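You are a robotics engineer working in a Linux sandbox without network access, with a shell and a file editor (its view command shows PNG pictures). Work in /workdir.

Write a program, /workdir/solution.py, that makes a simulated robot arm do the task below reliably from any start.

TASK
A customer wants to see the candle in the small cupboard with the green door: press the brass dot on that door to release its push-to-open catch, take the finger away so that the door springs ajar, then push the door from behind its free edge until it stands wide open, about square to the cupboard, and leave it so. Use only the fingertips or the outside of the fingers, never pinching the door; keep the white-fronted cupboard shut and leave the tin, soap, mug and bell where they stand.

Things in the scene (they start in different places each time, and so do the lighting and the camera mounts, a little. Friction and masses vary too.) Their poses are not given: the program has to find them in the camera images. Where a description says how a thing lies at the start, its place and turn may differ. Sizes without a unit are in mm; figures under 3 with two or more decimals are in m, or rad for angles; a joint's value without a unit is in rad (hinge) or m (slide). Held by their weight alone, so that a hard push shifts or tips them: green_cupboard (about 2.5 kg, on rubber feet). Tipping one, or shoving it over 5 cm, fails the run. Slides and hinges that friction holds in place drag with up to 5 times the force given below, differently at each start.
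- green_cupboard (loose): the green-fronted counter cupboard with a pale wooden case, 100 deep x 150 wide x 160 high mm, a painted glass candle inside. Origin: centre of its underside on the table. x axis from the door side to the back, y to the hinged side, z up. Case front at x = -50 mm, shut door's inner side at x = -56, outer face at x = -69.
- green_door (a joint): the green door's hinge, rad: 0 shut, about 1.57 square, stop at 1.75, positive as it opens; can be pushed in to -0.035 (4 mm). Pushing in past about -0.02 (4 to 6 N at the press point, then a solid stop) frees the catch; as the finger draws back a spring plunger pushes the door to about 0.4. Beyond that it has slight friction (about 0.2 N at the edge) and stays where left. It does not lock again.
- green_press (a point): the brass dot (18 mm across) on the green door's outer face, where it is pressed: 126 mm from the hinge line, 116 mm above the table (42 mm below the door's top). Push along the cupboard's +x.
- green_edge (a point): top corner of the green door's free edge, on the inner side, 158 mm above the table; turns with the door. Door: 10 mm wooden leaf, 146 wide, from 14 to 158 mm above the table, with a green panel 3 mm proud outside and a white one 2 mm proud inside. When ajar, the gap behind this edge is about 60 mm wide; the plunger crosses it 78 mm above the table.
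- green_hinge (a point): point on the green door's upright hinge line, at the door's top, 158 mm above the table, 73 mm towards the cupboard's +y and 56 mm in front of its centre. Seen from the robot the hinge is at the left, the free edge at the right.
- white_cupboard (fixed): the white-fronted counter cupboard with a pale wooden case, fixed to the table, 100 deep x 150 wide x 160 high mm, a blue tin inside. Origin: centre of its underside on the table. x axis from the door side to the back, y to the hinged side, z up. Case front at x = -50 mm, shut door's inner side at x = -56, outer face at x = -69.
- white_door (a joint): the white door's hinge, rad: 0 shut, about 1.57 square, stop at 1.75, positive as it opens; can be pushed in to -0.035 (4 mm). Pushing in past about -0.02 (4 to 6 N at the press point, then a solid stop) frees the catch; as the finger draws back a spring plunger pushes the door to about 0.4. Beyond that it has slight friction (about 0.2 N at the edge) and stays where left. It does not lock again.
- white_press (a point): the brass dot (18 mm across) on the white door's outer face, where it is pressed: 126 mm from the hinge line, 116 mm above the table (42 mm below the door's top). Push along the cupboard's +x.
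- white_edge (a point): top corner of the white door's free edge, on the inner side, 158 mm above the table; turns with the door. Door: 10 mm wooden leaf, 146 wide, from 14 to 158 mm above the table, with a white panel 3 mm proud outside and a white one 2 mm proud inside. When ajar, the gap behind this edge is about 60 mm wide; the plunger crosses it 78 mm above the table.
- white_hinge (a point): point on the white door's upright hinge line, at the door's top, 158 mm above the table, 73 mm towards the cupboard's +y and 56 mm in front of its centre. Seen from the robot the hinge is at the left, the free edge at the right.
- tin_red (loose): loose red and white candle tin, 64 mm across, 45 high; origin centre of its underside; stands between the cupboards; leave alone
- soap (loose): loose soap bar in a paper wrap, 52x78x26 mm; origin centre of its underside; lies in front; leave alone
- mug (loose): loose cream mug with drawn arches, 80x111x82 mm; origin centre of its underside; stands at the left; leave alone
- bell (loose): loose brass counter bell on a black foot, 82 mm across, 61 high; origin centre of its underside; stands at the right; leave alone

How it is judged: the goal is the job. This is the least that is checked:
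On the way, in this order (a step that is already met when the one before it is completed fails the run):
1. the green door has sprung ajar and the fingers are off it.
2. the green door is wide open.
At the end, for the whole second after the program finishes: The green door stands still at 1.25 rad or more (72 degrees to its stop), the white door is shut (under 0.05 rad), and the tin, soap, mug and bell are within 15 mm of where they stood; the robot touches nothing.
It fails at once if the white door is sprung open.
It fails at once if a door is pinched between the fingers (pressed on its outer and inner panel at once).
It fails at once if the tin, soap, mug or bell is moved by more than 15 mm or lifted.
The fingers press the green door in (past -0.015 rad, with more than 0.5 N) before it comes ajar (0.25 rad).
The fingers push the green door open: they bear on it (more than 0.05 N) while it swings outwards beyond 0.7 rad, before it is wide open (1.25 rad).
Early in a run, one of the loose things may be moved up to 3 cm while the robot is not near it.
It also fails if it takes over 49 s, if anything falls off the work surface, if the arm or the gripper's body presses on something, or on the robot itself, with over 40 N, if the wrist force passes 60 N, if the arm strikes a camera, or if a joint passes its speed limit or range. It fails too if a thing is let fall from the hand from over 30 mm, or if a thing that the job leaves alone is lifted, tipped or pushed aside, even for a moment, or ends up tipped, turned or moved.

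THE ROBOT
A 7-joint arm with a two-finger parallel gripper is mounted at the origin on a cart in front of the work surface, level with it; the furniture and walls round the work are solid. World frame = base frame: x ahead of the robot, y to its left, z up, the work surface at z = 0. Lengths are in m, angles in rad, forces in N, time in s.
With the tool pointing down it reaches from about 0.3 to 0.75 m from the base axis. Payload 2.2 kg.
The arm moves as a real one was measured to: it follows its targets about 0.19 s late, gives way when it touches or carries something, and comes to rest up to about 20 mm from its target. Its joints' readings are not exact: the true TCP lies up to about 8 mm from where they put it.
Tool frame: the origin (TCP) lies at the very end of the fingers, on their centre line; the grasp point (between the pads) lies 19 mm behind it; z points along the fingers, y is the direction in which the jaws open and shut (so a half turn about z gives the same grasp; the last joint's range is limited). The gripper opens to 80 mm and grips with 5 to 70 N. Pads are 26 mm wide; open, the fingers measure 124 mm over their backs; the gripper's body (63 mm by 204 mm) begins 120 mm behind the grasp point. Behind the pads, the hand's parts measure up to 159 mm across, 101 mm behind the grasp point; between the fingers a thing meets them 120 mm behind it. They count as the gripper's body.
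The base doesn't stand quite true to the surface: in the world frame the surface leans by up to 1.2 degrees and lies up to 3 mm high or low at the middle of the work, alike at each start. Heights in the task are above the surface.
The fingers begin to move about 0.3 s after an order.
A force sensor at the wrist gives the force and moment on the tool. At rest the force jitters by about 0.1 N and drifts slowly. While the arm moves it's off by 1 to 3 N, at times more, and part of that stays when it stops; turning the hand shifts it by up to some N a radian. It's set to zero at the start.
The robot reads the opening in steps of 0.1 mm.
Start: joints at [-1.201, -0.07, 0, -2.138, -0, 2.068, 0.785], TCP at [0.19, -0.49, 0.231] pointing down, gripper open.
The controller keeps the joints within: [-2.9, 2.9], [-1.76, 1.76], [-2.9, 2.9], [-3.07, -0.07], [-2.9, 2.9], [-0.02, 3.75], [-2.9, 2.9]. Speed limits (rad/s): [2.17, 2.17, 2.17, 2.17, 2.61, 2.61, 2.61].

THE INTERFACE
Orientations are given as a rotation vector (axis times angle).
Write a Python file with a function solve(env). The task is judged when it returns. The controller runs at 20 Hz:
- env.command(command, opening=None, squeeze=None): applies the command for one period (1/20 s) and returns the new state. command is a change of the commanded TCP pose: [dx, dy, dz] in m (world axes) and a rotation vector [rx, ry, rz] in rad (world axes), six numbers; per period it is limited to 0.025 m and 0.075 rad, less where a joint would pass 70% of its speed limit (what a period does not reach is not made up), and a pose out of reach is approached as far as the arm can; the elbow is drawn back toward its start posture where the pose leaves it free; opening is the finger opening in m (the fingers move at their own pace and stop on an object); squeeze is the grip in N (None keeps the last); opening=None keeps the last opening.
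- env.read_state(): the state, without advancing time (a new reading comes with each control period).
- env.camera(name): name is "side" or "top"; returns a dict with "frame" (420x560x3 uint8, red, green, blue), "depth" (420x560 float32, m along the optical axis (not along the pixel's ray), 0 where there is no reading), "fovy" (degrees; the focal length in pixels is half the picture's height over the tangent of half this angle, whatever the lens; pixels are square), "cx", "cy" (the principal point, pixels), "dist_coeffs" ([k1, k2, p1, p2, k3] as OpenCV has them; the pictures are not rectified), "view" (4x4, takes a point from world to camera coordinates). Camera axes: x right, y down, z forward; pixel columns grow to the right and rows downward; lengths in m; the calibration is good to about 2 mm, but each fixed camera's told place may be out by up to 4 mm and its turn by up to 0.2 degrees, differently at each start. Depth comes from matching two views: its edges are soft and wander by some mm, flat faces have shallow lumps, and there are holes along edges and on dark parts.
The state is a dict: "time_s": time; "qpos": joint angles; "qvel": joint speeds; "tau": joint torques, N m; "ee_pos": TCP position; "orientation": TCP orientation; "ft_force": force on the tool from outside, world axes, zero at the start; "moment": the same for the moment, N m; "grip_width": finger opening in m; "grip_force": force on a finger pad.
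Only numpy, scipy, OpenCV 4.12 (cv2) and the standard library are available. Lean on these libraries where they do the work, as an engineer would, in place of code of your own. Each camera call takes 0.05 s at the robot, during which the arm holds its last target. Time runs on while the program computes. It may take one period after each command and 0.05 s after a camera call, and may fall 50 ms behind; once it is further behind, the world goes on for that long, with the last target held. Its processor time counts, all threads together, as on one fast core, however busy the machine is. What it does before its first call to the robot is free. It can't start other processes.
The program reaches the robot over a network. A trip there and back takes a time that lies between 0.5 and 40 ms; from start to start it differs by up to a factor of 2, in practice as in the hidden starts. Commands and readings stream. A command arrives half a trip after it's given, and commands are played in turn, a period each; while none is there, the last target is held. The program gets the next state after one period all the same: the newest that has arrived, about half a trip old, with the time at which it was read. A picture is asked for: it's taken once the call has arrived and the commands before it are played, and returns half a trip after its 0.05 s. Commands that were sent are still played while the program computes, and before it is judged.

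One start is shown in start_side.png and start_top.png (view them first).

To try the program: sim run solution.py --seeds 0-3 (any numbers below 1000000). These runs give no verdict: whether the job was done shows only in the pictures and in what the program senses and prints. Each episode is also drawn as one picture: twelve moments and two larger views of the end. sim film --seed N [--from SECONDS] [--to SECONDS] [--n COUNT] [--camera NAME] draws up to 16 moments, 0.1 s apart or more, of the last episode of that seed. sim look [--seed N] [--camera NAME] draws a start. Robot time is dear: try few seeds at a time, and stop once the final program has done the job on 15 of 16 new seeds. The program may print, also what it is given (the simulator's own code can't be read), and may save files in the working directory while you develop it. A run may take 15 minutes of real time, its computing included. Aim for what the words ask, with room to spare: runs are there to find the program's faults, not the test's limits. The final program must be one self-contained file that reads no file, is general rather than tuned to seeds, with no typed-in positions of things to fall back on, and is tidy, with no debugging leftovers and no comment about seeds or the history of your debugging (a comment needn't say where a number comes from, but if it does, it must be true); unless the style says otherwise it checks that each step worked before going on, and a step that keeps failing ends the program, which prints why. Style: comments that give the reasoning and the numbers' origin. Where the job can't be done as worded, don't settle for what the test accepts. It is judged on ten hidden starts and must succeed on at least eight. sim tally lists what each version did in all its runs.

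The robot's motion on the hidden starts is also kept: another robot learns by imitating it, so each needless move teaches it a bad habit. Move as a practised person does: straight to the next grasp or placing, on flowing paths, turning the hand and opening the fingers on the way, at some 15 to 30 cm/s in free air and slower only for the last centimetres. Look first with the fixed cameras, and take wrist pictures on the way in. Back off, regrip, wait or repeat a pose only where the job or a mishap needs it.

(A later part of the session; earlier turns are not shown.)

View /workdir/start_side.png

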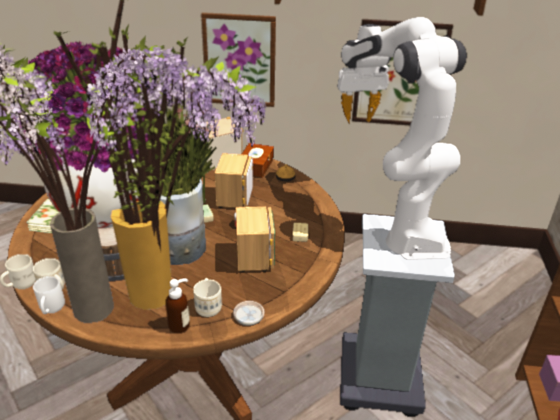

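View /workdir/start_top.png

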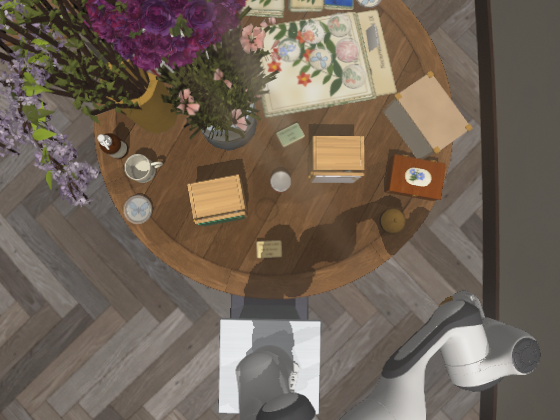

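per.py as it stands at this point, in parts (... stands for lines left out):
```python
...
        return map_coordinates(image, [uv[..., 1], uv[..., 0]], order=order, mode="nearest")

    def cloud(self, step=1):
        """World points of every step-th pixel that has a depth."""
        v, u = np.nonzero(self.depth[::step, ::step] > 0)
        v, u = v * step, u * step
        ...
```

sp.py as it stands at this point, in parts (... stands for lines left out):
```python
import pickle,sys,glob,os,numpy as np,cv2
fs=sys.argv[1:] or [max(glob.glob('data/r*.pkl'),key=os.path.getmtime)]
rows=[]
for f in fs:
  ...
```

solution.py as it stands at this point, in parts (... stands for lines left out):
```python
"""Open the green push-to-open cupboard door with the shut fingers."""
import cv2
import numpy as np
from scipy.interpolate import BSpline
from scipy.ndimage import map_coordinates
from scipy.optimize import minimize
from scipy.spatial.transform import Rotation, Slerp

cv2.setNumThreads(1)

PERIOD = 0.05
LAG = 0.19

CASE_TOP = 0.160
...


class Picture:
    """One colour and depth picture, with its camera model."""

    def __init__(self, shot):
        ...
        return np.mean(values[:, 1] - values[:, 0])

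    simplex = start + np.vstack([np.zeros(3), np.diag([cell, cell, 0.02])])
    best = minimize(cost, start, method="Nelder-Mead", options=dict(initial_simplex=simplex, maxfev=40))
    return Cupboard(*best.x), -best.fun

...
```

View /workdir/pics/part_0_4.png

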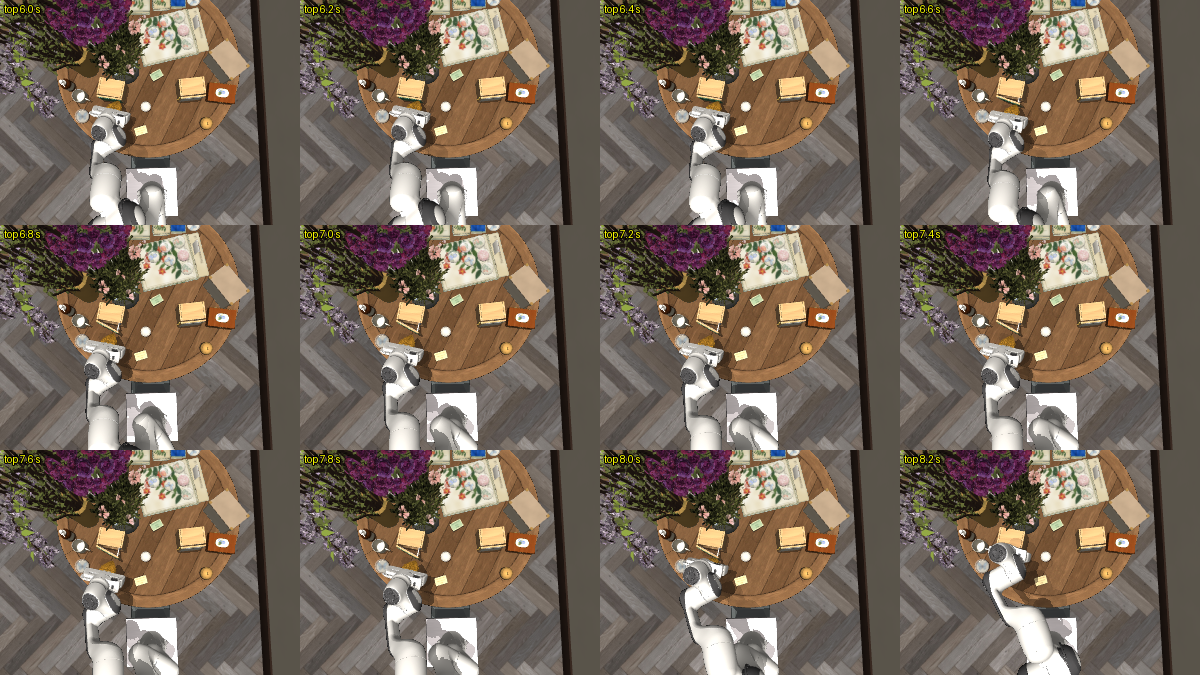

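```bash
cd /workdir; cat > solution.py <<'E'
"""Open the green push-to-open cupboard door with the shut fingers.

1. Find both cupboards from above and tell them apart by their doors' colour.
2. Swing in, looking once more on the way, and press the brass dot by feel.
3. Draw back and up, and see that the door has sprung ajar.
4. Dip over the door's top into the gap and swing the door square.
5. Lift away, and see that it stands open.

The fingers stay shut throughout, so they cannot pinch the door. Except for the
way in, the tips stay by the green cupboard and over 10 cm above the table,
which is higher than all the things that are to be left alone.
"""
import cv2
import numpy as np
from scipy.interpolate import BSpline
from scipy.ndimage import map_coordinates
from scipy.optimize import minimize
from scipy.spatial.transform import Rotation, Slerp

cv2.setNumThreads(1)  # all threads' time is counted, so more of them gain nothing

# The cupboard in its own frame, from the task (m, rad).
CASE_TOP, CASE_HALF_DEPTH, CASE_HALF_WIDTH = 0.160, 0.050, 0.075
DOOR_TOP, DOOR_LEAF, DOOR_FACE_X = 0.158, 0.010, -0.069
HINGE = np.array([-0.056, 0.073, 0.0])
DOT = np.array([DOOR_FACE_X, HINGE[1] - 0.126, 0.116])
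AJAR, SQUARE = 0.25, np.pi / 2
WIDE_OPEN = 1.35  # the task's 1.25, plus room for the error of measuring it

# The shut fingers make a wedge, measured in the camera pictures.
TIP_HALF_WIDTH = 0.010
WEDGE_SLOPE = 0.45  # half thickness gained per unit of length behind the tip
# Leaning the hand lets the tip reach the dot with the finger about 1 cm clear of
# the door's top. Much more would fold the elbow to its limit at a near cupboard.
TILT = np.radians(17)

PERIOD = 0.05
FREE_SPEED, NEAR_SPEED, DIP_SPEED = 0.28, 0.16, 0.07
FEEL_SPEED, PRESS_SPEED = 0.030, 0.020
ACCELERATION = 0.6

# Camera and arm together may misplace the door by about 15 mm.
PLACE_ERROR = 0.015
STANDOFF = PLACE_ERROR + 0.005
CLEAR_Z = DOOR_TOP + 0.030  # tips pass over door and case
PUSH_Z = DOOR_TOP - 0.028  # tips overlap the door, well above the plunger (78 mm)
# Distance from the hinge: enter far out, where the gap is widest, then work
# inwards so that the fingers cannot slip off the 146 mm door.
ENTRY_RADIUS, PUSH_RADIUS = 0.130, 0.118

# The catch gives at 4 to 6 N and the door meets its stop after 4 mm. The 2.5 kg
# cupboard would start to tip at about 10 N (25 N x 45 mm / 116 mm).
TOUCH_FORCE, STOP_FORCE, MOST_FORCE = 2.0, 7.0, 9.0
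CATCH_TRAVEL = 0.004
# Well above the sensor's 1 to 3 N error in motion plus the hinge's 1 N of drag.
BLOCKED_FORCE = 8.0
TRIES = 3


class Failure(Exception):
    """A step that cannot be completed; the message says why."""


# ---------------------------------------------------------------- geometry

class Cupboard:
    """A cupboard's pose on the table."""

    def __init__(self, x, y, yaw):
        self.origin, self.yaw = np.array([x, y, 0.0]), yaw
        c, s = np.cos(yaw), np.sin(yaw)
        self.axes = np.array([[c, -s, 0], [s, c, 0], [0, 0, 1]])
        self.inward = self.axes[:, 0]

    def world(self, points):
        return np.asarray(points) @ self.axes.T + self.origin

    def local(self, points):
        return (np.asarray(points) - self.origin) @ self.axes

    def hand(self, tilt):
        """Hand pointing down, tips leaning towards the cupboard, jaws along its front."""
        return Rotation.from_euler("xyz", [np.pi, -tilt, self.yaw])

    def before_dot(self, gap):
        """The TCP position that puts the tip's leading corner `gap` in front of the dot."""
        corner = TIP_HALF_WIDTH * np.array([np.cos(TILT), 0, np.sin(TILT)])
        return self.world(DOT - corner - [gap, 0, 0])

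    def on_door(self, angle, radius, out, z):
        """World points `radius` from the hinge and `out` in front of the door's inner side."""
        angle, radius, out, z = np.broadcast_arrays(angle, radius, out, z)
        c, s = np.cos(angle), np.sin(angle)
        return self.world(HINGE + np.stack([-radius * s - out * c, -radius * c + out * s, z], axis=-1))

    def clearance(self, points):
        """Least distance of the points from the box round case and shut door."""
        low = [DOOR_FACE_X, -CASE_HALF_WIDTH, 0]
        high = [CASE_HALF_DEPTH, CASE_HALF_WIDTH, CASE_TOP]
        points = self.local(points)
        return np.linalg.norm(points - np.clip(points, low, high), axis=1).min()


# ---------------------------------------------------------------- seeing

class Picture:
    """One colour and depth picture, with its camera model."""

    def __init__(self, shot):
        self.rgb = shot["frame"].astype(np.float32)
        self.depth = shot["depth"]
        self.view = np.asarray(shot["view"], float)
        self.dist = np.asarray(shot["dist_coeffs"], float)
        focal = self.depth.shape[0] / 2 / np.tan(np.radians(shot["fovy"]) / 2)
        self.K = np.array([[focal, 0, shot["cx"]], [0, focal, shot["cy"]], [0, 0, 1]])
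        # High on pale, yellowish wood; lower on the table, in shadow and on both panels.
        self.wood = self.rgb[..., 0] + self.rgb[..., 1] - self.rgb[..., 2]

    def to_camera(self, points):
        return points @ self.view[:3, :3].T + self.view[:3, 3]

    def sample(self, image, points, order=1):
        """The image's values where the world points appear."""
        zero = np.zeros(3)
        pixels, _ = cv2.projectPoints(self.to_camera(points.reshape(-1, 3)), zero, zero, self.K, self.dist)
        values = map_coordinates(image, pixels[:, 0].T[::-1], order=order, mode="nearest")
        return values.reshape(points.shape[:-1])

    def plan_view(self, cupboard, cell, half):
        """The wood image on the plane of the cupboard's top; columns along its x, rows along its y."""
        corner = cupboard.world([-half * cell, -half * cell, CASE_TOP])
        to_ray = np.c_[self.view[:3, :3] @ cupboard.axes[:, :2] * cell, self.to_camera(corner)]
        maps = cv2.initUndistortRectifyMap(self.K, self.dist, np.linalg.inv(to_ray), np.eye(3),
                                           (2 * half + 1, 2 * half + 1), cv2.CV_32FC1)
        return cv2.remap(self.wood, *maps, cv2.INTER_LINEAR)

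    def cloud(self, step):
        """World points of every step-th pixel that has a depth."""
        v, u = np.array(np.nonzero(self.depth[::step, ::step] > 0)) * step
        rays = cv2.undistortPoints(np.c_[u, v].astype(float)[:, None], self.K, self.dist)[:, 0]
        points = np.c_[rays, np.ones(len(rays))] * self.depth[v, u][:, None]
        return (points - self.view[:3, 3]) @ self.view[:3, :3]


def outline_pairs():
    """Pairs of (pale, dark) points across the edges of a cupboard's top and its door gap."""
    pixel = 0.003  # the top camera's pixel at this height
    pairs = []
    for y in np.linspace(-0.065, 0.065, 20):
        gap = (-CASE_HALF_DEPTH - pixel, y)
        pairs.append([(CASE_HALF_DEPTH - pixel, y), (CASE_HALF_DEPTH + pixel, y)])
        pairs.append([(-CASE_HALF_DEPTH + pixel, y), gap])
        pairs.append([(HINGE[0] - DOOR_LEAF / 2, y), gap])
    for x in np.linspace(-0.042, 0.042, 14):
        for side in (-1, 1):
            pairs.append([(x, side * (CASE_HALF_WIDTH - pixel)), (x, side * (CASE_HALF_WIDTH + pixel))])
    return np.pad(np.array(pairs), ((0, 0), (0, 0), (0, 1)), constant_values=CASE_TOP)


OUTLINE = outline_pairs()
OUTLINE_CONTRAST = 75  # true fits measured 120 to 170, fits to a wrong edge under 50


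def fit_cupboard(top, guess):
    """Fit the outline to the colour picture, whose edges are sharper than the depth's.

    The search covers 40 mm round the guess, more than a thing may be moved by.
    Returns None if no outline is found there.
    """
    cell, half, reach = 0.002, 40, 20
    template = np.zeros((2 * half + 1, 2 * half + 1), np.float32)
    index = np.round(OUTLINE[..., :2] / cell).astype(int) + half
    np.add.at(template, (index[..., 1], index[..., 0]), [1.0, -1.0])
    trials = []
    for yaw in guess.yaw + np.linspace(-0.24, 0.24, 13):
        turned = Cupboard(*guess.origin[:2], yaw)
        match = cv2.matchTemplate(top.plan_view(turned, cell, half + reach), template, cv2.TM_CCORR)
        _, score, _, (i, j) = cv2.minMaxLoc(match)
        trials.append((score, *turned.world([(i - reach) * cell, (j - reach) * cell, 0])[:2], yaw))
    start = np.array(max(trials)[1:])

    def cost(pose):
        pale, dark = top.sample(top.wood, Cupboard(*pose).world(OUTLINE)).T
        return np.mean(dark - pale)

    simplex = start + np.vstack([np.zeros(3), np.diag([cell, cell, 0.02])])
    best = minimize(cost, start, method="Nelder-Mead", options=dict(initial_simplex=simplex, maxfev=40))
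    return Cupboard(*best.x) if -best.fun > OUTLINE_CONTRAST else None


def find_cupboards(top):
    """All flat tops within reach that have a cupboard's height, size and outline."""
    points = top.cloud(2)
    points = points[(abs(points[:, 2] - CASE_TOP) < 0.025) & (np.hypot(points[:, 0], points[:, 1]) < 0.95)]
    if len(points) == 0:
        return []
    # A 4 mm grid, closed over the depth's holes and then cleared of specks and stems.
    index = ((points[:, :2] - points[:, :2].min(axis=0)) / 0.004).astype(int) + 3
    grid = np.zeros(index.max(axis=0) + 4, np.uint8)
    grid[tuple(index.T)] = 1
    grid = cv2.morphologyEx(grid, cv2.MORPH_CLOSE, np.ones((3, 3), np.uint8))
    grid = cv2.morphologyEx(grid, cv2.MORPH_OPEN, np.ones((5, 5), np.uint8))
    count, labels = cv2.connectedComponents(grid)
    found = []
    for label in range(1, count):
        patch = points[labels[tuple(index.T)] == label, :2].astype(np.float32)
        if len(patch) < 100:
            continue
        centre, (depth, width), degrees = cv2.minAreaRect(patch)
        if depth > width:
            depth, width, degrees = width, depth, degrees + 90
        # 100 x 150 mm, or 119 deep where the door's top shows too; the door faces the robot.
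        if 0.075 < depth < 0.140 and 0.120 < width < 0.180:
            found.append(fit_cupboard(top, Cupboard(*centre, np.radians((degrees + 90) % 180 - 90))))
    return [cupboard for cupboard in found if cupboard]


def greenness(cupboard, pictures):
    """How green the door is in the better view: about 0.18 for green, 0 for white.

    A door seen edge-on shows only a line of colour, so each upright strip of
    the panel counts with its greenest pixel.
    """
    face = HINGE[0] - DOOR_FACE_X
    out = face + np.array([-0.0015, 0.0015])[:, None, None]
    points = cupboard.on_door(0.0, np.linspace(0.025, 0.120, 24), out, np.linspace(0.09, 0.15, 7)[:, None])
    scores = []
    for picture in pictures:
        red, green, blue = (picture.sample(picture.rgb[..., k], points, 0) for k in range(3))
        score = (green - red) / (red + green + blue + 30)  # the 30 quiets dark pixels
        depth = picture.sample(picture.depth, points, 0)
        hidden = (depth > 0) & (depth < picture.to_camera(points)[..., 2] - 0.10)  # leaves are green too
        scores.append(np.percentile(np.where(hidden, 0, score).max(axis=(0, 1)), 70))
    return max(scores)


def survey(env):
    """Return the green cupboard and a list of the others."""
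    for _ in range(TRIES):
        top, side = Picture(env.camera("top")), Picture(env.camera("side"))
        cupboards = find_cupboards(top)
        scores = np.array([greenness(cupboard, (top, side)) for cupboard in cupboards])
        if np.count_nonzero(scores > 0.06) == 1:
            return cupboards.pop(int(np.argmax(scores))), cupboards
    raise Failure("could not make out exactly one cupboard with a green door")


def door_ridge(cupboard, picture):
    """The angle at which the door's top shows best as a pale line, and its contrast (0 to 100)."""
    angles = np.arange(-0.04, 1.80, 0.02)
    out = DOOR_LEAF / 2 + np.array([0, -0.009, 0.009])  # on the leaf and just off either side
    points = cupboard.on_door(angles[:, None, None], np.linspace(0.04, 0.14, 16)[:, None], out, DOOR_TOP)
    wood = picture.sample(picture.wood, points)
    ridge = np.clip(wood[..., 0] - wood[..., 1:].max(axis=-1), 0, 100).mean(axis=1)
    return np.mean(angles[ridge >= 0.9 * ridge.max()]), ridge.max()


def see_door(arm, cupboard):
    """The door's angle, from above, or from the side if the hand hides it from above."""
    for name in ("top", "side") * TRIES:
        angle, contrast = door_ridge(cupboard, arm.look(name))
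        if contrast > 30:
            return angle
    raise Failure("neither camera shows where the green door stands")


# ---------------------------------------------------------------- moving

def curve(*controls):
    """A smooth path from the first point to the last that rounds off the others."""
    degree = min(3, len(controls) - 1)
    knots = np.r_[np.zeros(degree), np.linspace(0, 1, len(controls) - degree + 1), np.ones(degree)]
    return BSpline(knots, np.array(controls), degree)(np.linspace(0, 1, 400))


def timed(path, speed, first=0.0, last=0.0):
    """One point of the path per period, and the share of its length done at each.

    The speed (one figure, or one per point) is lowered for bends and ramps
    from the `first` speed and to the `last`.
    """
    s = np.r_[0, np.cumsum(np.linalg.norm(np.diff(path, axis=0), axis=1))]
    bend = np.linalg.norm(np.gradient(np.gradient(path, s, axis=0), s, axis=0), axis=1)
    squared = np.minimum(np.square(speed), ACCELERATION / np.maximum(bend, 1e-6))
    squared[[0, -1]] = first ** 2, last ** 2
    ramp = 2 * ACCELERATION * s
    squared = np.minimum.accumulate(squared - ramp) + ramp
    squared = np.minimum.accumulate((squared + ramp)[::-1])[::-1] - ramp
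    v = np.sqrt(np.maximum(squared, 0))
    t = np.r_[0, np.cumsum(2 * np.diff(s) / (v[1:] + v[:-1]))]
    ticks = np.linspace(0, t[-1], int(np.ceil(t[-1] / PERIOD)) + 1)[1:]
    return np.column_stack([np.interp(ticks, t, column) for column in path.T]), np.interp(ticks, t, s) / s[-1]


def ease(share):
    share = np.clip(share, 0, 1)
    return share * share * (3 - 2 * share)


def raised(point, z):
    return np.r_[point[:2], z]


class Arm:
    """Leads the TCP along goals, and learns the offset that friction leaves between target and arm."""

    DELAYS = np.array([0.11, 0.19, 0.27])  # the arm trails by 0.19 s and rounds off corners
    GAIN = 0.15  # share of the error made up per period: 3/s, stable with that delay

    def __init__(self, env):
        self.env = env
        self.state = env.read_state()
        self.goal, self.target = self.position, self.position
        self.turn = Rotation.from_rotvec(self.state["orientation"])
        self.bias = np.zeros(3)
        self.trail = [(self.state["time_s"], *self.goal)]
        self.forces = [np.array(self.state["ft_force"])]

    @property
    def position(self):
        return np.array(self.state["ee_pos"])

    def usual_force(self):
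        """The reading just before now. The sensor's offset shifts with motion, so contact is a change from it."""
        return np.median(self.forces[-10:-2] or self.forces, axis=0)

    def step(self, goal, turn=None, touching=None):
        """One period. Along `touching`, a unit vector, the arm is allowed to be held back."""
        turn = self.turn if turn is None else turn
        times, *past = np.array(self.trail[-12:]).T
        due = [np.interp(self.state["time_s"] - self.DELAYS, times, column).mean() for column in past]
        error = due - self.position
        if touching is not None:
            error -= touching * (error @ touching)
        self.bias = np.clip(self.bias + self.GAIN * error, -0.035, 0.035)
        move = goal + self.bias - self.target
        move *= 0.024 / max(np.linalg.norm(move), 0.024)  # within the controller's limit, so none is lost
        self.state = self.env.command(np.r_[move, (turn * self.turn.inv()).as_rotvec()], opening=0.0, squeeze=20)
        self.goal, self.target, self.turn = np.array(goal), self.target + move, turn
        self.trail.append((self.state["time_s"], *goal))
        self.forces.append(np.array(self.state["ft_force"]))

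    def yield_to(self, direction):
        """Give up the part of the goal that a contact along `direction` has kept the arm from."""
        self.goal = self.goal + direction * ((self.position - self.goal) @ direction)
        self.trail = [(self.state["time_s"], *self.goal)]

    def hold(self, seconds):
        for _ in range(round(seconds / PERIOD)):
            self.step(self.goal)

    def look(self, name):
        picture = Picture(self.env.camera(name))
        self.state = self.env.read_state()
        self.trail.append((self.state["time_s"], *self.goal))
        return picture

    def turning(self, turn):
        return Slerp([0, 1], Rotation.concatenate([self.turn, turn]))

    def follow(self, path, speed, turn=None, first=0.0, last=0.0, guarded=False):
        """Follow a path, turning the hand on the way. If guarded, stop and return False when blocked."""
        turning = self.turning(self.turn if turn is None else turn)
        zero = self.usual_force()
        for point, share in zip(*timed(path, speed, first, last)):
            self.step(point, turning(ease(share)))
            push = self.forces[-1] - zero
            if guarded and np.linalg.norm(push) > BLOCKED_FORCE:
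                self.yield_to(push / np.linalg.norm(push))
                return False
        return True


# ---------------------------------------------------------------- the job

def way_in(start, green, others):
    """A path round the robot's base, above the cupboards, and down in front of the dot."""
    over = raised(green.before_dot(0.06), max(start[2], CLEAR_Z))
    middle = (start + over) / 2
    middle[:2] *= (np.hypot(*start[:2]) + np.hypot(*over[:2])) / 2 / np.hypot(*middle[:2])
    # Come down along as wide a bend as the other cupboard leaves room for.
    for share in (0.6, 0.4, 0.2, 0.05):
        lead = over + share * (middle - over)
        path = curve(start, middle, lead, over, green.before_dot(0.055), green.before_dot(STANDOFF))
        if all(other.clearance(path) > 0.045 for other in others):
            break
    return path


def approach(arm, green, others):
    """Bring the tips in front of the dot. Returns the cupboard's pose as last seen."""
    points, shares = timed(way_in(arm.goal, green, others), FREE_SPEED, last=FEEL_SPEED)
    # The cupboard may have been moved since the first look: look again as late
    # as leaves room to steer, while the hand is still above it and off to the side.
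    split = int(np.argmax(np.linalg.norm(points - points[-1], axis=1) < 0.11))
    turning = arm.turning(green.hand(TILT))
    for point, share in zip(points[:split], shares):
        arm.step(point, turning(ease(share / 0.95)))
    green = fit_cupboard(arm.look("top"), green) or green
    shift = green.before_dot(STANDOFF) - points[-1]
    turning = arm.turning(green.hand(TILT))
    for point, share in zip(points[split:], np.linspace(0, 1.4, len(points) - split + 1)[1:]):
        arm.step(point + ease(share) * shift, turning(min(share, 1)))
    return green


def press(arm, green, extra_force):
    """Press the dot to the door's stop. Returns how far beyond its seen place the door was felt, or None."""
    face = green.before_dot(0)
    zero = arm.usual_force()
    while (zero - arm.forces[-1]) @ green.inward < TOUCH_FORCE:
        if (arm.goal - face) @ green.inward > 2 * PLACE_ERROR:
            return None
        zero = arm.usual_force()
        arm.step(arm.goal + green.inward * FEEL_SPEED * PERIOD)
    touch = arm.position
    # The arm gives about 1.5 mm per N, so 30 mm of goal is more than the press can need.
    for _ in range(round(0.030 / PRESS_SPEED / PERIOD)):
        arm.step(arm.goal + green.inward * PRESS_SPEED * PERIOD, touching=green.inward)
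        force = (zero - arm.forces[-1]) @ green.inward - extra_force
        travel = (arm.position - touch) @ green.inward
        if force > MOST_FORCE or (force > STOP_FORCE and travel > CATCH_TRAVEL):
            break
    return (touch - face) @ green.inward


def spring_door(arm, green):
    """Press and let go until the door is ajar. Returns its angle and the felt offset."""
    for attempt in range(TRIES):
        if attempt:
            green = fit_cupboard(arm.look("top"), green) or green
            arm.follow(curve(arm.goal, green.before_dot(0.055), green.before_dot(STANDOFF)),
                       NEAR_SPEED, green.hand(TILT), last=FEEL_SPEED)
        felt = press(arm, green, extra_force=0.75 * attempt)
        # The door follows the tips by 50 mm (0.4 rad at the dot); go back a little
        # further, and curve up to where the hand can pass over it.
        arm.yield_to(green.inward)
        back = arm.goal - 0.068 * green.inward
        arm.follow(curve(arm.goal, back, raised(back, CLEAR_Z)), NEAR_SPEED, last=DIP_SPEED)
        angle = see_door(arm, green)
        if angle < AJAR:
            arm.hold(0.5)  # a stiff hinge may still be on its way
            angle = see_door(arm, green)
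        if angle >= AJAR:
            return green, angle, np.clip(felt or 0.0, -PLACE_ERROR, PLACE_ERROR)
    raise Failure(f"the door did not spring ajar after {TRIES} presses (it stands at {angle:.2f} rad)")


def dip_behind(arm, green, angle, aside):
    """Slide the tips, along their own axis, into the gap behind the door. False if they land on something."""
    # Midway between door and case, but no further from the door than the tips need.
    gap = ENTRY_RADIUS * np.tan(min(angle, 1.0)) - CASE_HALF_DEPTH - HINGE[0]
    entry = green.on_door(angle, ENTRY_RADIUS, aside - min(gap / 2, 0.030), DOOR_TOP)
    axis = arm.turn.apply([0, 0, 1])

    def on_axis(z):
        return entry + axis * (z - DOOR_TOP) / axis[2]

    path = curve(arm.goal, raised(arm.goal, max(arm.goal[2], CLEAR_Z) + 0.012), on_axis(CLEAR_Z + 0.015),
                 on_axis(CLEAR_Z - 0.005), on_axis(PUSH_Z))
    speed = np.interp(path[:, 2], [DOOR_TOP + 0.015, CLEAR_Z + 0.010], [DIP_SPEED, NEAR_SPEED])
    return arm.follow(path, speed, first=DIP_SPEED, last=DIP_SPEED / 2, guarded=True)


def swing_square(arm, green, angle):
    """Carry the door round its hinge with the outside of the fingers, righting the hand on the way."""
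    wedge = WEDGE_SLOPE * (DOOR_TOP - PUSH_Z) + 0.002  # half thickness at the door's top, tip included
    share = np.linspace(0, 1, 200)
    radius = ENTRY_RADIUS + share * (PUSH_RADIUS - ENTRY_RADIUS)
    path = green.on_door(angle + share * (SQUARE - angle), radius, -wedge, PUSH_Z)
    path += (1 - share)[:, None] * (arm.goal - path[0])
    return arm.follow(path, NEAR_SPEED, green.hand(0), first=DIP_SPEED / 2, guarded=True)


def lift_away(arm, green):
    """Ease off the door and rise clear of it, a little towards the robot so that the cameras see it."""
    start = green.local(arm.goal)
    off = np.array([-np.sin(0), -0.015, 0.0]) if start[1] > 0 else np.zeros(3)
    above = green.world(raised(start + off, CLEAR_Z))
    end = raised(above, CLEAR_Z + 0.035)
    reach = np.hypot(*end[:2])
    end[:2] *= 1 - np.clip(reach - 0.34, 0, 0.05) / reach  # the arm reaches in to about 0.3 m
    arm.follow(curve(arm.goal, green.world(start + off + [0, 0, 0.010]), above, end), NEAR_SPEED)


def push_open(arm, green, angle, felt):
    """Push the ajar door open until it is seen to stand wide. Returns its angle."""
    # The touch on the dot has shown where the cupboard is by the arm's own reckoning.
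    by_feel = Cupboard(*(green.origin + felt * green.inward)[:2], green.yaw)
    for aside in (0.0, 0.008, -0.008):  # should the tips land on an edge, try to either side
        if dip_behind(arm, by_feel, angle, aside):
            trouble = "it swung short" if swing_square(arm, by_feel, angle) else "its swing was blocked"
        else:
            trouble = "the fingers could not enter the gap"
        lift_away(arm, by_feel)
        angle = see_door(arm, green)
        if angle >= WIDE_OPEN:
            return angle
        if angle < AJAR or trouble == "its swing was blocked":
            break  # pushing harder could only shove something
    raise Failure(f"the door stands at only {angle:.2f} rad: {trouble}")


def solve(env):
    try:
        green, others = survey(env)
        arm = Arm(env)
        green = approach(arm, green, others)
        green, angle, felt = spring_door(arm, green)
        print(f"The door is ajar at {angle:.2f} rad.")
        angle = push_open(arm, green, angle, felt)
        print(f"The door stands open at {angle:.2f} rad.")
    except Failure as failure:
        print(f"Stopped: {failure}.")
E
cat > show.py <<'E'
import pickle,sys,glob,os,numpy as np
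from solution import *
def load(f):
    log,pics=pickle.load(open(f,'rb'))
    top,side=Picture(pics[0][2]),Picture(pics[1][2]);F=find_cupboards(top)
    g0=max(F,key=lambda c:greenness(c,(top,side)));g=fit_cupboard(Picture(pics[2][2]),g0)
    return log,pics,g0,g,F,[greenness(c,(top,side)) for c in F]
if __name__=='__main__':
  f=sys.argv[1] if len(sys.argv)>1 and sys.argv[1]!='-' else max(glob.glob('data/r*.pkl'),key=os.path.getmtime)
  log,pics,g0,g,F,_=load(f)
  np.set_printoptions(suppress=True,linewidth=200,formatter={'float':lambda x:'%6.1f'%x})
  t0,t1=(float(x) for x in sys.argv[2:4]) if len(sys.argv)>3 else (0,99)
  for c,st,goal,b,n in log:
    if t0<=st['time_s']<=t1: print('%.2f'%st['time_s'],g.local(goal)*1e3,g.local(st['ee_pos'])*1e3,b@g.axes*1e3,st['ft_force']@g.axes,n[:12])
E
python3 mkdev.py; sim run dev.py --seeds 4; python3 show.py - 2.7 99; python3 sp.py
```

View /workdir/pics/p.png

```text
seed 4: ran (12.42 s, 0.05 s of it while the program computed)
  peaks (forces smoothed over 0.04 s; joint_speed as a share of its limit): {'wrist_N': 6.99, 'joint_speed': 0.51}
  printed:
    The door is ajar at 0.28 rad.
    The door stands open at 1.56 rad.
    /workdir/data/r215333821.pkl
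seed 4 drawn, picture: /workdir/pics/film_9_4.png
1 run
2.72 [-124.2 -192.8  224.9] [-111.9 -242.8  227.3] [  -4.0    1.8    4.1] [   1.9   -0.6   -0.0] approach/sol
2.77 [-127.3 -179.2  223.8] [-116.0 -229.6  227.5] [  -4.1    1.5    4.0] [   1.8   -1.1    1.2] approach/sol
2.82 [-130.3 -165.7  222.4] [-120.2 -216.5  227.5] [  -4.0    1.4    3.8] [   2.2   -1.1    0.8] approach/sol
2.87 [-133.3 -152.2  220.5] [-124.3 -203.2  227.2] [  -3.8    1.3    3.6] [   2.0   -1.0   -0.7] approach/sol
2.92 [-136.3 -138.8  218.1] [-128.3 -189.9  226.6] [  -3.4    1.2    3.3] [   2.3    0.8    1.1] approach/sol
2.97 [-139.2 -125.5  214.9] [-132.2 -176.5  225.7] [  -2.9    1.2    3.0] [   1.6    2.5    0.2] approach/sol
3.02 [-142.0 -112.5  210.7] [-136.3 -163.4  224.6] [  -2.2    1.2    2.6] [   1.9   -0.4   -0.6] approach/sol
3.13 [-144.1 -100.7  205.5] [-145.1 -134.6  221.1] [  -1.2    1.4    2.0] [   1.8    2.0    1.6] approach/sol
3.18 [-145.1  -90.9  199.6] [-148.5 -124.5  218.8] [  -0.1    1.7    1.2] [   3.1    1.0    0.9] approach/sol
3.23 [-145.0  -82.8  193.1] [-151.0 -116.8  216.3] [   1.3    1.8    0.4] [   2.7    0.1    0.0] approach/sol
3.28 [-144.3  -75.7  185.4] [-152.3 -110.4  213.3] [   2.7    2.2   -0.4] [   2.9   -0.0    1.6] approach/sol
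3.33 [-142.8  -69.6  176.5] [-152.6 -104.5  209.0] [   4.1    3.0   -1.3] [   3.2   -0.8    1.5] approach/sol
3.38 [-140.6  -64.5  166.8] [-152.5  -98.8  203.5] [   5.4    3.9   -2.2] [   3.5    0.2    1.1] approach/sol
3.43 [-137.5  -60.5  156.4] [-151.8  -92.9  196.8] [   6.6    5.1   -3.1] [   4.0   -1.0    0.9] approach/sol
3.48 [-133.7  -57.5  146.1] [-150.7  -87.0  189.0] [   7.8    6.7   -4.0] [   2.4    0.7    0.6] approach/sol
3.53 [-129.3  -55.6  136.8] [-148.8  -81.5  180.2] [   8.9    8.4   -5.0] [   2.1    0.6    0.9] approach/sol
3.58 [-124.4  -54.4  129.0] [-146.1  -76.7  170.7] [   9.9   10.2   -5.9] [   2.5    1.1    1.4] approach/sol
3.63 [-119.5  -53.8  122.9] [-142.4  -72.5  160.7] [  11.0   12.0   -6.9] [   1.7    1.2   -0.4] approach/sol
3.68 [-114.7  -53.3  118.3] [-138.0  -68.9  150.7] [  11.9   13.8   -7.8] [   1.4   -0.4    0.1] approach/sol
3.73 [-109.5  -53.1  115.2] [-133.1  -65.3  141.0] [  12.7   15.4   -8.6] [   3.3   -0.1    0.9] approach/sol
3.78 [-104.5  -53.0  113.7] [-127.9  -61.7  132.0] [  13.5   16.8   -9.3] [   2.0    0.2   -0.2] approach/sol
3.83 [-100.8  -53.0  113.2] [-122.2  -58.5  124.1] [  14.2   17.9   -9.7] [   2.2   -0.5   -0.3] approach/sol
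3.88 [ -98.6  -53.0  113.1] [-115.8  -55.9  117.5] [  14.7   18.6   -9.9] [   1.4   -0.4   -1.7] approach/sol
3.93 [ -97.1  -53.0  113.1] [-109.2  -54.0  112.2] [  15.1   18.9   -9.6] [   2.6   -0.4   -0.5] press/spring
3.98 [ -95.6  -53.0  113.1] [-102.9  -52.3  108.0] [  15.1   19.1   -9.0] [   3.0   -1.5   -0.4] press/spring
4.03 [ -94.1  -53.0  113.1] [ -97.4  -50.6  104.9] [  14.9   18.9   -8.1] [   3.4   -1.0   -1.6] press/spring
4.08 [ -92.6  -53.0  113.1] [ -92.9  -49.0  102.8] [  14.3   18.6   -6.8] [   3.2   -0.9   -1.2] press/spring
4.13 [ -91.1  -53.0  113.1] [ -89.5  -47.2  101.5] [  13.4   18.0   -5.2] [   3.5   -1.3   -0.8] press/spring
4.18 [ -89.6  -53.0  113.1] [ -86.8  -45.6  101.1] [  12.3   17.1   -3.5] [   3.1   -1.8   -0.1] press/spring
4.23 [ -88.1  -53.0  113.1] [ -84.8  -44.3  101.5] [  11.0   16.0   -1.7] [   3.6   -0.8   -0.5] press/spring
4.28 [ -86.6  -53.0  113.1] [ -83.2  -43.4  102.4] [   9.7   14.7    0.0] [   3.1   -0.7   -1.1] press/spring
4.33 [ -85.1  -53.0  113.1] [ -81.9  -42.6  103.5] [   8.3   13.3    1.6] [   2.8   -0.5   -0.2] press/spring
4.38 [ -83.6  -53.0  113.1] [ -80.8  -42.0  104.4] [   7.0   11.7    3.1] [   2.5   -0.6    0.0] press/spring
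4.43 [ -82.1  -53.0  113.1] [ -80.0  -41.7  105.0] [   5.7   10.0    4.4] [   2.8   -0.6    0.1] press/spring
4.48 [ -80.6  -53.0  113.1] [ -79.4  -41.9  105.6] [   4.5    8.3    5.6] [   2.4   -0.3   -0.3] press/spring
4.53 [ -79.1  -53.0  113.1] [ -78.7  -42.6  106.3] [   3.5    6.7    6.7] [   2.6   -0.4   -0.5] press/spring
4.58 [ -77.6  -53.0  113.1] [ -77.9  -43.6  107.4] [   2.6    5.1    7.7] [   2.3    0.1   -0.5] press/spring
4.63 [ -76.1  -53.0  113.1] [ -76.8  -44.8  108.6] [   1.8    3.7    8.6] [   3.1   -0.3    0.1] press/spring
4.68 [ -74.6  -53.0  113.1] [ -75.6  -46.0  110.1] [   1.0    2.5    9.2] [   3.0   -0.7   -0.3] press/spring
4.73 [ -73.1  -53.0  113.1] [ -74.3  -47.4  111.5] [   0.3    1.4    9.7] [   3.2   -0.8    0.2] press/spring
4.78 [ -71.6  -53.0  113.1] [ -73.0  -48.7  112.9] [  -0.3    0.6    9.9] [   2.7   -1.2    1.1] press/spring
4.83 [ -70.1  -53.0  113.1] [ -71.9  -49.9  114.1] [  -1.0   -0.1    9.9] [   1.2   -0.2    0.6] press/spring
4.88 [ -68.6  -53.0  113.1] [ -71.8  -50.4  114.4] [  -1.6   -0.5    9.8] [   0.2    0.1   -0.2] press/spring
4.93 [ -67.6  -53.0  113.1] [ -72.0  -50.4  114.4] [  -1.6   -0.9    9.6] [   0.8    0.3    0.1] press/spring
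4.98 [ -66.6  -53.0  113.1] [ -72.0  -50.6  114.3] [  -1.6   -1.3    9.4] [   0.6    0.4    0.3] press/spring
5.03 [ -65.6  -53.0  113.1] [ -71.8  -51.0  114.2] [  -1.6   -1.7    9.2] [   0.2    0.6    0.3] press/spring
5.08 [ -64.6  -53.0  113.1] [ -71.7  -51.3  114.1] [  -1.6   -2.0    9.1] [  -0.3    1.1    0.5] press/spring
5.13 [ -63.6  -53.0  113.1] [ -71.7  -51.7  113.9] [  -1.6   -2.2    8.9] [  -0.6    1.0    0.8] press/spring
5.18 [ -62.6  -53.0  113.1] [ -71.6  -52.0  113.7] [  -1.6   -2.4    8.8] [  -0.8    0.9    0.8] press/spring
5.23 [ -61.6  -53.0  113.1] [ -71.5  -52.3  113.5] [  -1.6   -2.6    8.7] [  -0.8    0.8    0.7] press/spring
5.28 [ -60.6  -53.0  113.1] [ -71.5  -52.6  113.3] [  -1.6   -2.7    8.6] [  -1.4    0.9    1.4] press/spring
5.33 [ -59.6  -53.0  113.1] [ -71.4  -52.9  113.1] [  -1.6   -2.7    8.6] [  -1.4    0.8    1.3] press/spring
5.38 [ -58.6  -53.0  113.1] [ -71.4  -53.2  112.9] [  -1.6   -2.7    8.6] [  -2.1    1.0    1.3] press/spring
5.43 [ -57.6  -53.0  113.1] [ -71.3  -53.5  112.7] [  -1.6   -2.7    8.6] [  -2.3    1.3    1.3] press/spring
5.48 [ -56.6  -53.0  113.1] [ -71.3  -53.8  112.5] [  -1.6   -2.6    8.7] [  -2.1    1.2    1.4] press/spring
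5.53 [ -55.6  -53.0  113.1] [ -71.2  -54.0  112.4] [  -1.6   -2.5    8.8] [  -2.2    1.3    1.0] press/spring
5.58 [ -54.6  -53.0  113.1] [ -70.9  -54.1  112.4] [  -1.6   -2.4    8.9] [  -2.2    1.7    1.1] press/spring
5.63 [ -53.6  -53.0  113.1] [ -70.7  -54.2  112.5] [  -1.6   -2.2    9.0] [  -2.2    1.7    0.4] press/spring
5.68 [ -52.6  -53.0  113.1] [ -70.5  -54.3  112.5] [  -1.6   -2.0    9.1] [  -2.3    1.6    0.1] press/spring
5.73 [ -51.6  -53.0  113.1] [ -70.2  -54.4  112.6] [  -1.6   -1.8    9.2] [  -2.2    1.5   -0.1] press/spring
5.78 [ -50.6  -53.0  113.1] [ -69.8  -54.6  112.7] [  -1.6   -1.6    9.2] [  -2.5    1.4   -0.4] press/spring
5.83 [ -49.6  -53.0  113.1] [ -69.4  -54.9  112.9] [  -1.6   -1.4    9.3] [  -2.5    1.1   -0.7] press/spring
5.88 [ -48.6  -53.0  113.1] [ -68.8  -55.2  113.1] [  -1.6   -1.1    9.3] [  -2.1    0.7   -1.0] press/spring
5.93 [ -47.6  -53.0  113.1] [ -67.8  -55.8  113.5] [  -1.6   -0.8    9.3] [  -1.9    0.5   -1.2] press/spring
5.98 [ -46.6  -53.0  113.1] [ -66.6  -56.4  114.0] [  -1.6   -0.4    9.3] [  -1.7    0.3   -1.0] press/spring
6.03 [ -45.6  -53.0  113.1] [ -65.8  -56.9  114.1] [  -1.6    0.2    9.1] [  -1.7    0.1   -1.4] press/spring
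6.08 [ -44.6  -53.0  113.1] [ -65.1  -57.2  114.0] [  -1.6    0.7    9.0] [  -2.4    0.1   -0.8] press/spring
6.13 [ -43.6  -53.0  113.1] [ -64.5  -57.4  114.0] [  -1.6    1.4    8.8] [  -3.0   -0.1   -0.5] press/spring
6.18 [ -42.6  -53.0  113.1] [ -63.9  -57.6  114.0] [  -1.6    2.0    8.7] [  -3.3   -0.5   -0.0] press/spring
6.23 [ -41.6  -53.0  113.1] [ -63.5  -57.8  114.0] [  -1.6    2.7    8.5] [  -3.3   -0.8   -0.0] press/spring
6.28 [ -40.6  -53.0  113.1] [ -63.0  -57.9  114.0] [  -1.6    3.4    8.4] [  -4.0   -1.3    0.3] press/spring
6.33 [ -39.6  -53.0  113.1] [ -62.4  -58.0  114.0] [  -1.6    4.2    8.3] [  -4.4   -1.7    0.8] press/spring
6.38 [ -63.1  -53.0  113.1] [ -61.8  -58.2  114.0] [  -1.6    4.9    8.1] [  -3.9   -2.1    0.9] follow/sprin
6.43 [ -65.1  -53.0  113.1] [ -61.3  -58.3  114.0] [  -1.6    5.7    8.0] [  -4.8   -2.2    1.4] follow/sprin
6.48 [ -68.5  -53.0  113.2] [ -62.2  -57.8  113.6] [  -1.8    6.5    7.8] [  -0.5   -2.7    0.8] follow/sprin
6.53 [ -73.2  -53.0  113.6] [ -63.6  -56.3  113.2] [  -1.9    7.2    7.7] [   1.1   -1.7    0.4] follow/sprin
6.58 [ -79.2  -53.0  114.4] [ -65.5  -54.5  112.7] [  -1.8    7.7    7.7] [   0.4   -1.4    0.3] follow/sprin
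6.63 [ -86.4  -53.0  115.9] [ -67.9  -52.5  112.2] [  -1.7    7.9    7.8] [   1.3   -1.7    0.3] follow/sprin
6.68 [ -93.6  -53.0  118.3] [ -71.0  -50.7  111.8] [  -1.5    7.9    8.0] [   1.2   -1.5    0.0] follow/sprin
6.73 [-100.4  -53.0  121.5] [ -74.9  -49.1  111.7] [  -1.5    7.5    8.2] [   1.4   -0.0   -0.2] follow/sprin
6.78 [-106.8  -53.0  125.7] [ -79.5  -47.5  112.1] [  -1.6    6.9    8.6] [   1.9   -0.9   -1.5] follow/sprin
6.83 [-112.4  -53.0  130.7] [ -84.7  -45.9  113.2] [  -1.8    6.1    9.1] [   2.7   -0.0   -0.9] follow/sprin
6.88 [-117.2  -53.0  136.6] [ -90.1  -44.2  115.3] [  -2.3    5.0    9.6] [   2.7    0.4   -0.8] follow/sprin
6.93 [-121.2  -53.0  143.0] [ -95.4  -42.5  118.7] [  -3.0    3.7   10.3] [   3.5    1.1    0.2] follow/sprin
6.98 [-124.4  -53.0  149.9] [-100.3  -41.4  123.3] [  -3.9    2.1   11.0] [   4.3    0.2   -0.3] follow/sprin
7.03 [-126.7  -53.0  157.1] [-105.2  -41.2  129.0] [  -4.9    0.4   11.6] [   2.8   -0.3   -0.5] follow/sprin
7.08 [-128.4  -53.0  164.5] [-109.8  -41.7  135.7] [  -6.0   -1.4   12.1] [   2.5   -0.4   -1.3] follow/sprin
7.13 [-129.5  -53.0  172.0] [-114.0  -42.9  143.2] [  -7.2   -3.1   12.5] [   3.1   -0.6   -0.9] follow/sprin
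7.18 [-130.1  -53.0  178.7] [-117.8  -44.5  151.4] [  -8.2   -4.6   12.8] [   2.8   -0.7   -0.2] follow/sprin
7.23 [-130.4  -53.0  184.0] [-121.2  -46.5  160.1] [  -9.2   -5.9   12.8] [   2.1   -1.1    0.0] follow/sprin
7.28 [-130.4  -53.0  188.0] [-124.1  -48.7  168.9] [ -10.0   -6.8   12.6] [   3.2   -0.2    0.8] follow/sprin
7.40 [-129.7  -53.1  191.1] [-128.9  -54.0  187.7] [ -10.4   -7.0   11.8] [   2.3   -0.9    1.1] follow/dip_b
7.45 [-127.7  -53.3  193.9] [-130.3  -55.8  193.8] [ -10.5   -6.9   10.7] [   2.1   -0.7    1.1] follow/dip_b
7.50 [-123.8  -53.6  196.4] [-131.4  -57.4  198.0] [ -10.5   -6.5    9.2] [   1.8   -1.1    1.2] follow/dip_b
7.55 [-118.2  -54.1  198.2] [-132.1  -58.8  200.9] [ -10.4   -5.8    7.6] [   2.2   -0.8    1.1] follow/dip_b
7.60 [-111.0  -54.8  199.2] [-132.1  -59.8  202.7] [ -10.0   -4.9    6.0] [   2.2   -0.2    1.2] follow/dip_b
7.65 [-103.3  -55.5  199.3] [-131.3  -60.9  203.5] [  -9.4   -4.0    4.4] [   1.7    0.1    0.8] follow/dip_b
7.70 [ -95.6  -56.2  198.6] [-129.9  -62.5  203.6] [  -8.5   -2.8    3.0] [   2.3   -0.2    0.1] follow/dip_b
7.75 [ -88.7  -56.8  197.0] [-127.5  -64.4  203.6] [  -7.2   -1.5    1.9] [   2.0   -0.6    0.0] follow/dip_b
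7.80 [ -83.4  -57.2  194.6] [-123.9  -65.9  203.7] [  -5.4   -0.0    1.0] [   2.7   -0.9   -0.2] follow/dip_b
7.85 [ -79.3  -57.5  191.3] [-119.2  -67.1  203.4] [  -3.2    1.6    0.2] [   2.4   -0.9    0.9] follow/dip_b
7.90 [ -75.8  -57.7  186.6] [-113.9  -67.7  202.5] [  -0.6    3.3   -0.5] [   2.8    0.1    0.8] follow/dip_b
7.95 [ -73.3  -57.8  181.9] [-108.3  -67.7  200.7] [   2.3    5.0   -1.3] [   1.7    0.4    0.7] follow/dip_b
8.00 [ -71.4  -57.8  177.7] [-102.5  -66.9  198.0] [   5.2    6.7   -2.0] [   1.9    0.4    1.0] follow/dip_b
8.05 [ -70.0  -57.9  174.1] [ -96.7  -65.4  194.2] [   8.0    8.1   -2.8] [   3.1   -1.2    1.3] follow/dip_b
8.10 [ -68.8  -57.9  170.9] [ -91.1  -63.6  189.4] [  10.6    9.3   -3.4] [   2.7   -1.8   -0.1] follow/dip_b
8.15 [ -67.6  -57.9  167.7] [ -85.9  -61.8  184.0] [  12.9   10.2   -4.0] [   3.1   -2.1    0.9] follow/dip_b
8.20 [ -66.6  -57.9  164.5] [ -81.0  -60.0  178.3] [  14.8   10.8   -4.4] [   3.2   -1.4   -0.1] follow/dip_b
8.25 [ -65.5  -57.9  161.3] [ -76.5  -58.4  172.7] [  16.2   11.2   -4.5] [   3.2   -0.1    0.9] follow/dip_b
8.30 [ -64.4  -57.9  158.1] [ -72.3  -57.0  167.4] [  17.2   11.3   -4.4] [   2.9    0.3    0.6] follow/dip_b
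8.35 [ -63.4  -57.9  154.9] [ -68.5  -55.8  162.5] [  17.8   11.1   -3.9] [   2.6    0.3    0.1] follow/dip_b
8.40 [ -62.4  -57.9  151.6] [ -65.1  -55.0  158.1] [  17.9   10.8   -3.2] [   1.9   -0.5   -0.5] follow/dip_b
8.45 [ -61.4  -57.9  148.4] [ -62.0  -54.5  154.2] [  17.7   10.4   -2.4] [   1.8   -0.5    0.2] follow/dip_b
8.50 [ -60.4  -57.9  145.2] [ -59.4  -54.2  150.8] [  17.2    9.9   -1.4] [   1.6   -0.7   -0.2] follow/dip_b
8.55 [ -59.4  -57.9  142.0] [ -57.2  -54.2  147.7] [  16.5    9.3   -0.4] [   2.2   -0.7   -0.4] follow/dip_b
8.60 [ -58.4  -57.9  138.7] [ -55.4  -54.4  145.1] [  15.6    8.7    0.6] [   2.6   -1.1   -0.6] follow/dip_b
8.65 [ -57.4  -57.9  135.5] [ -54.0  -54.7  142.7] [  14.6    8.2    1.5] [   3.1   -0.9   -0.0] follow/dip_b
8.70 [ -56.4  -57.9  132.3] [ -53.0  -55.2  140.5] [  13.5    7.7    2.2] [   3.0   -0.6    0.1] follow/dip_b
8.75 [ -55.7  -57.9  130.0] [ -52.2  -55.7  138.4] [  12.4    7.3    2.9] [   2.5   -0.7   -0.4] follow/dip_b
8.80 [ -58.1  -57.3  130.0] [ -51.4  -56.3  136.6] [  11.4    7.0    3.3] [   3.0   -0.5    0.4] follow/swing
8.85 [ -61.9  -56.4  130.0] [ -50.8  -56.7  134.8] [  10.4    6.7    3.5] [   2.4   -0.7    0.1] follow/swing
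8.90 [ -67.1  -54.8  130.0] [ -50.4  -57.0  133.2] [   9.4    6.5    3.6] [   3.1   -0.4    0.1] follow/swing
8.95 [ -73.6  -52.6  130.0] [ -50.6  -56.9  132.1] [   8.3    6.4    3.5] [   3.6   -0.8    0.2] follow/swing
9.00 [ -80.9  -49.7  130.0] [ -52.0  -56.2  131.3] [   7.2    6.4    3.4] [   3.5   -1.3    0.3] follow/swing
9.05 [ -88.1  -46.5  130.0] [ -54.2  -54.5  130.2] [   6.0    6.3    3.2] [   2.7   -1.3    1.0] follow/swing
9.10 [ -95.1  -42.8  130.0] [ -57.7  -52.0  128.9] [   4.5    6.1    3.2] [   3.9   -1.4    1.1] follow/swing
9.15 [-101.9  -38.8  130.0] [ -62.0  -49.0  127.7] [   2.7    5.8    3.4] [   4.3   -1.8    2.3] follow/swing
9.20 [-108.5  -34.5  130.0] [ -66.7  -45.8  127.1] [   0.7    5.5    3.7] [   3.8   -1.6    1.4] follow/swing
9.25 [-114.8  -29.8  130.0] [ -72.6  -42.7  126.6] [  -1.6    5.0    4.1] [   5.3   -2.9    0.3] follow/swing
9.30 [-120.9  -24.7  130.0] [ -79.5  -39.7  126.5] [  -4.2    4.6    4.7] [   5.5   -1.7    0.1] follow/swing
9.35 [-126.7  -19.4  130.0] [ -87.2  -36.0  126.7] [  -6.7    4.3    5.2] [   5.3   -1.5    1.3] follow/swing
9.40 [-132.3  -13.7  130.0] [ -95.3  -31.7  127.3] [  -9.0    4.1    5.7] [   4.3   -1.2    0.2] follow/swing
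9.45 [-137.5   -7.8  130.0] [-104.0  -27.2  128.1] [ -11.2    3.8    6.1] [   5.5   -1.2    0.8] follow/swing
9.50 [-142.3   -1.6  130.0] [-113.1  -22.7  128.9] [ -13.0    3.6    6.4] [   5.1   -1.9    0.7] follow/swing
9.55 [-146.8    4.9  130.0] [-122.5  -18.2  129.6] [ -14.3    3.5    6.5] [   5.4   -1.3    2.2] follow/swing
9.60 [-150.9   11.7  130.0] [-131.7  -13.8  130.3] [ -15.0    3.6    6.6] [   4.1   -1.6    1.3] follow/swing
9.65 [-154.7   18.6  130.0] [-140.4   -9.1  131.0] [ -15.2    3.8    6.6] [   4.3   -2.6    1.4] follow/swing
9.70 [-158.0   25.8  130.0] [-148.3   -4.0  131.8] [ -14.9    4.2    6.4] [   3.8   -2.1    0.9] follow/swing
9.75 [-160.9   33.2  130.0] [-155.5    1.0  133.0] [ -14.1    4.8    6.2] [   3.9   -1.9    1.5] follow/swing
9.80 [-163.3   40.5  130.0] [-161.8    6.3  134.5] [ -12.9    5.6    5.7] [   4.4   -3.3    1.4] follow/swing
9.85 [-165.0   46.9  130.0] [-166.9   12.0  136.1] [ -11.3    6.7    5.0] [   3.2   -3.2    1.0] follow/swing
9.90 [-166.1   51.9  130.0] [-170.9   18.2  137.4] [  -9.5    7.9    4.1] [   1.6   -2.8    1.1] follow/swing
9.95 [-166.8   55.5  130.0] [-173.6   24.8  138.3] [  -7.6    9.3    3.0] [   3.0   -3.1    0.8] follow/swing
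10.00 [-167.1   57.7  130.0] [-175.3   31.5  138.6] [  -5.7   10.7    1.8] [   2.9   -2.6    1.4] follow/swing
10.05 [-167.2   58.4  130.0] [-176.1   38.0  138.2] [  -3.9   12.2    0.5] [   0.9   -2.3    1.0] follow/swing
10.10 [-167.2   57.8  130.4] [-176.2   43.9  137.3] [  -2.2   13.5   -0.8] [   1.7   -1.4    1.1] follow/lift_
10.15 [-167.2   56.2  131.9] [-175.5   49.3  136.1] [  -0.6   14.6   -1.9] [   2.0   -1.5    1.7] follow/lift_
10.20 [-167.3   53.9  134.7] [-174.3   53.6  134.6] [   0.7   15.4   -2.8] [   2.7   -0.1    2.1] follow/lift_
10.25 [-167.4   51.3  139.1] [-172.9   56.7  132.9] [   1.8   15.9   -3.4] [   2.8   -0.3    1.1] follow/lift_
10.30 [-167.9   48.7  145.0] [-171.3   58.5  131.5] [   2.7   15.9   -3.8] [   2.6   -1.1    0.7] follow/lift_
10.35 [-168.7   46.1  152.2] [-169.8   59.2  130.7] [   3.3   15.7   -3.8] [   2.6   -0.9   -0.4] follow/lift_
10.40 [-170.0   43.5  159.6] [-168.3   58.9  131.0] [   3.7   15.0   -3.3] [   2.6   -0.2   -1.0] follow/lift_
10.45 [-171.6   41.0  166.8] [-166.8   58.3  132.7] [   3.8   14.2   -2.5] [   2.9   -0.5   -0.7] follow/lift_
10.50 [-173.7   38.4  174.0] [-165.2   57.6  135.7] [   3.7   13.0   -1.1] [   2.7   -1.0   -1.1] follow/lift_
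10.55 [-176.0   35.7  181.0] [-163.9   56.5  139.9] [   3.2   11.6    0.6] [   3.0   -0.4   -0.9] follow/lift_
10.60 [-178.8   32.7  187.7] [-163.2   54.9  145.5] [   2.4   10.0    2.7] [   3.6   -0.9   -1.5] follow/lift_
10.65 [-181.9   29.5  194.2] [-163.3   52.8  152.5] [   1.3    8.2    5.0] [   3.4   -1.1   -0.8] follow/lift_
10.70 [-185.4   26.0  200.4] [-164.1   50.2  160.5] [  -0.1    6.4    7.4] [   3.9   -1.1   -1.2] follow/lift_
10.75 [-189.1   22.4  206.2] [-165.6   47.2  169.8] [  -1.7    4.5    9.6] [   3.9   -2.1   -1.7] follow/lift_
10.80 [-193.1   18.5  211.6] [-167.5   44.1  179.9] [  -3.4    2.7   11.4] [   4.4   -1.1   -0.5] follow/lift_
10.85 [-196.6   15.1  216.0] [-170.1   40.6  190.3] [  -5.2    0.8   12.8] [   3.7    0.2   -0.1] follow/lift_
10.90 [-199.4   12.4  219.1] [-173.6   36.5  200.5] [  -7.1   -1.0   13.5] [   2.6   -0.6    0.5] follow/lift_
10.95 [-201.5   10.3  221.3] [-177.8   31.9  210.0] [  -9.0   -2.7   13.6] [   4.6   -0.1    1.0] follow/lift_
11.00 [-202.8    9.1  222.6] [-182.5   26.9  218.4] [ -10.9   -4.2   13.1] [   3.6    0.7    1.4] follow/lift_
11.05 [-203.2    8.7  223.0] [-187.4   21.9  225.4] [ -12.5   -5.6   12.1] [   2.4    0.5    1.7] follow/lift_
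```

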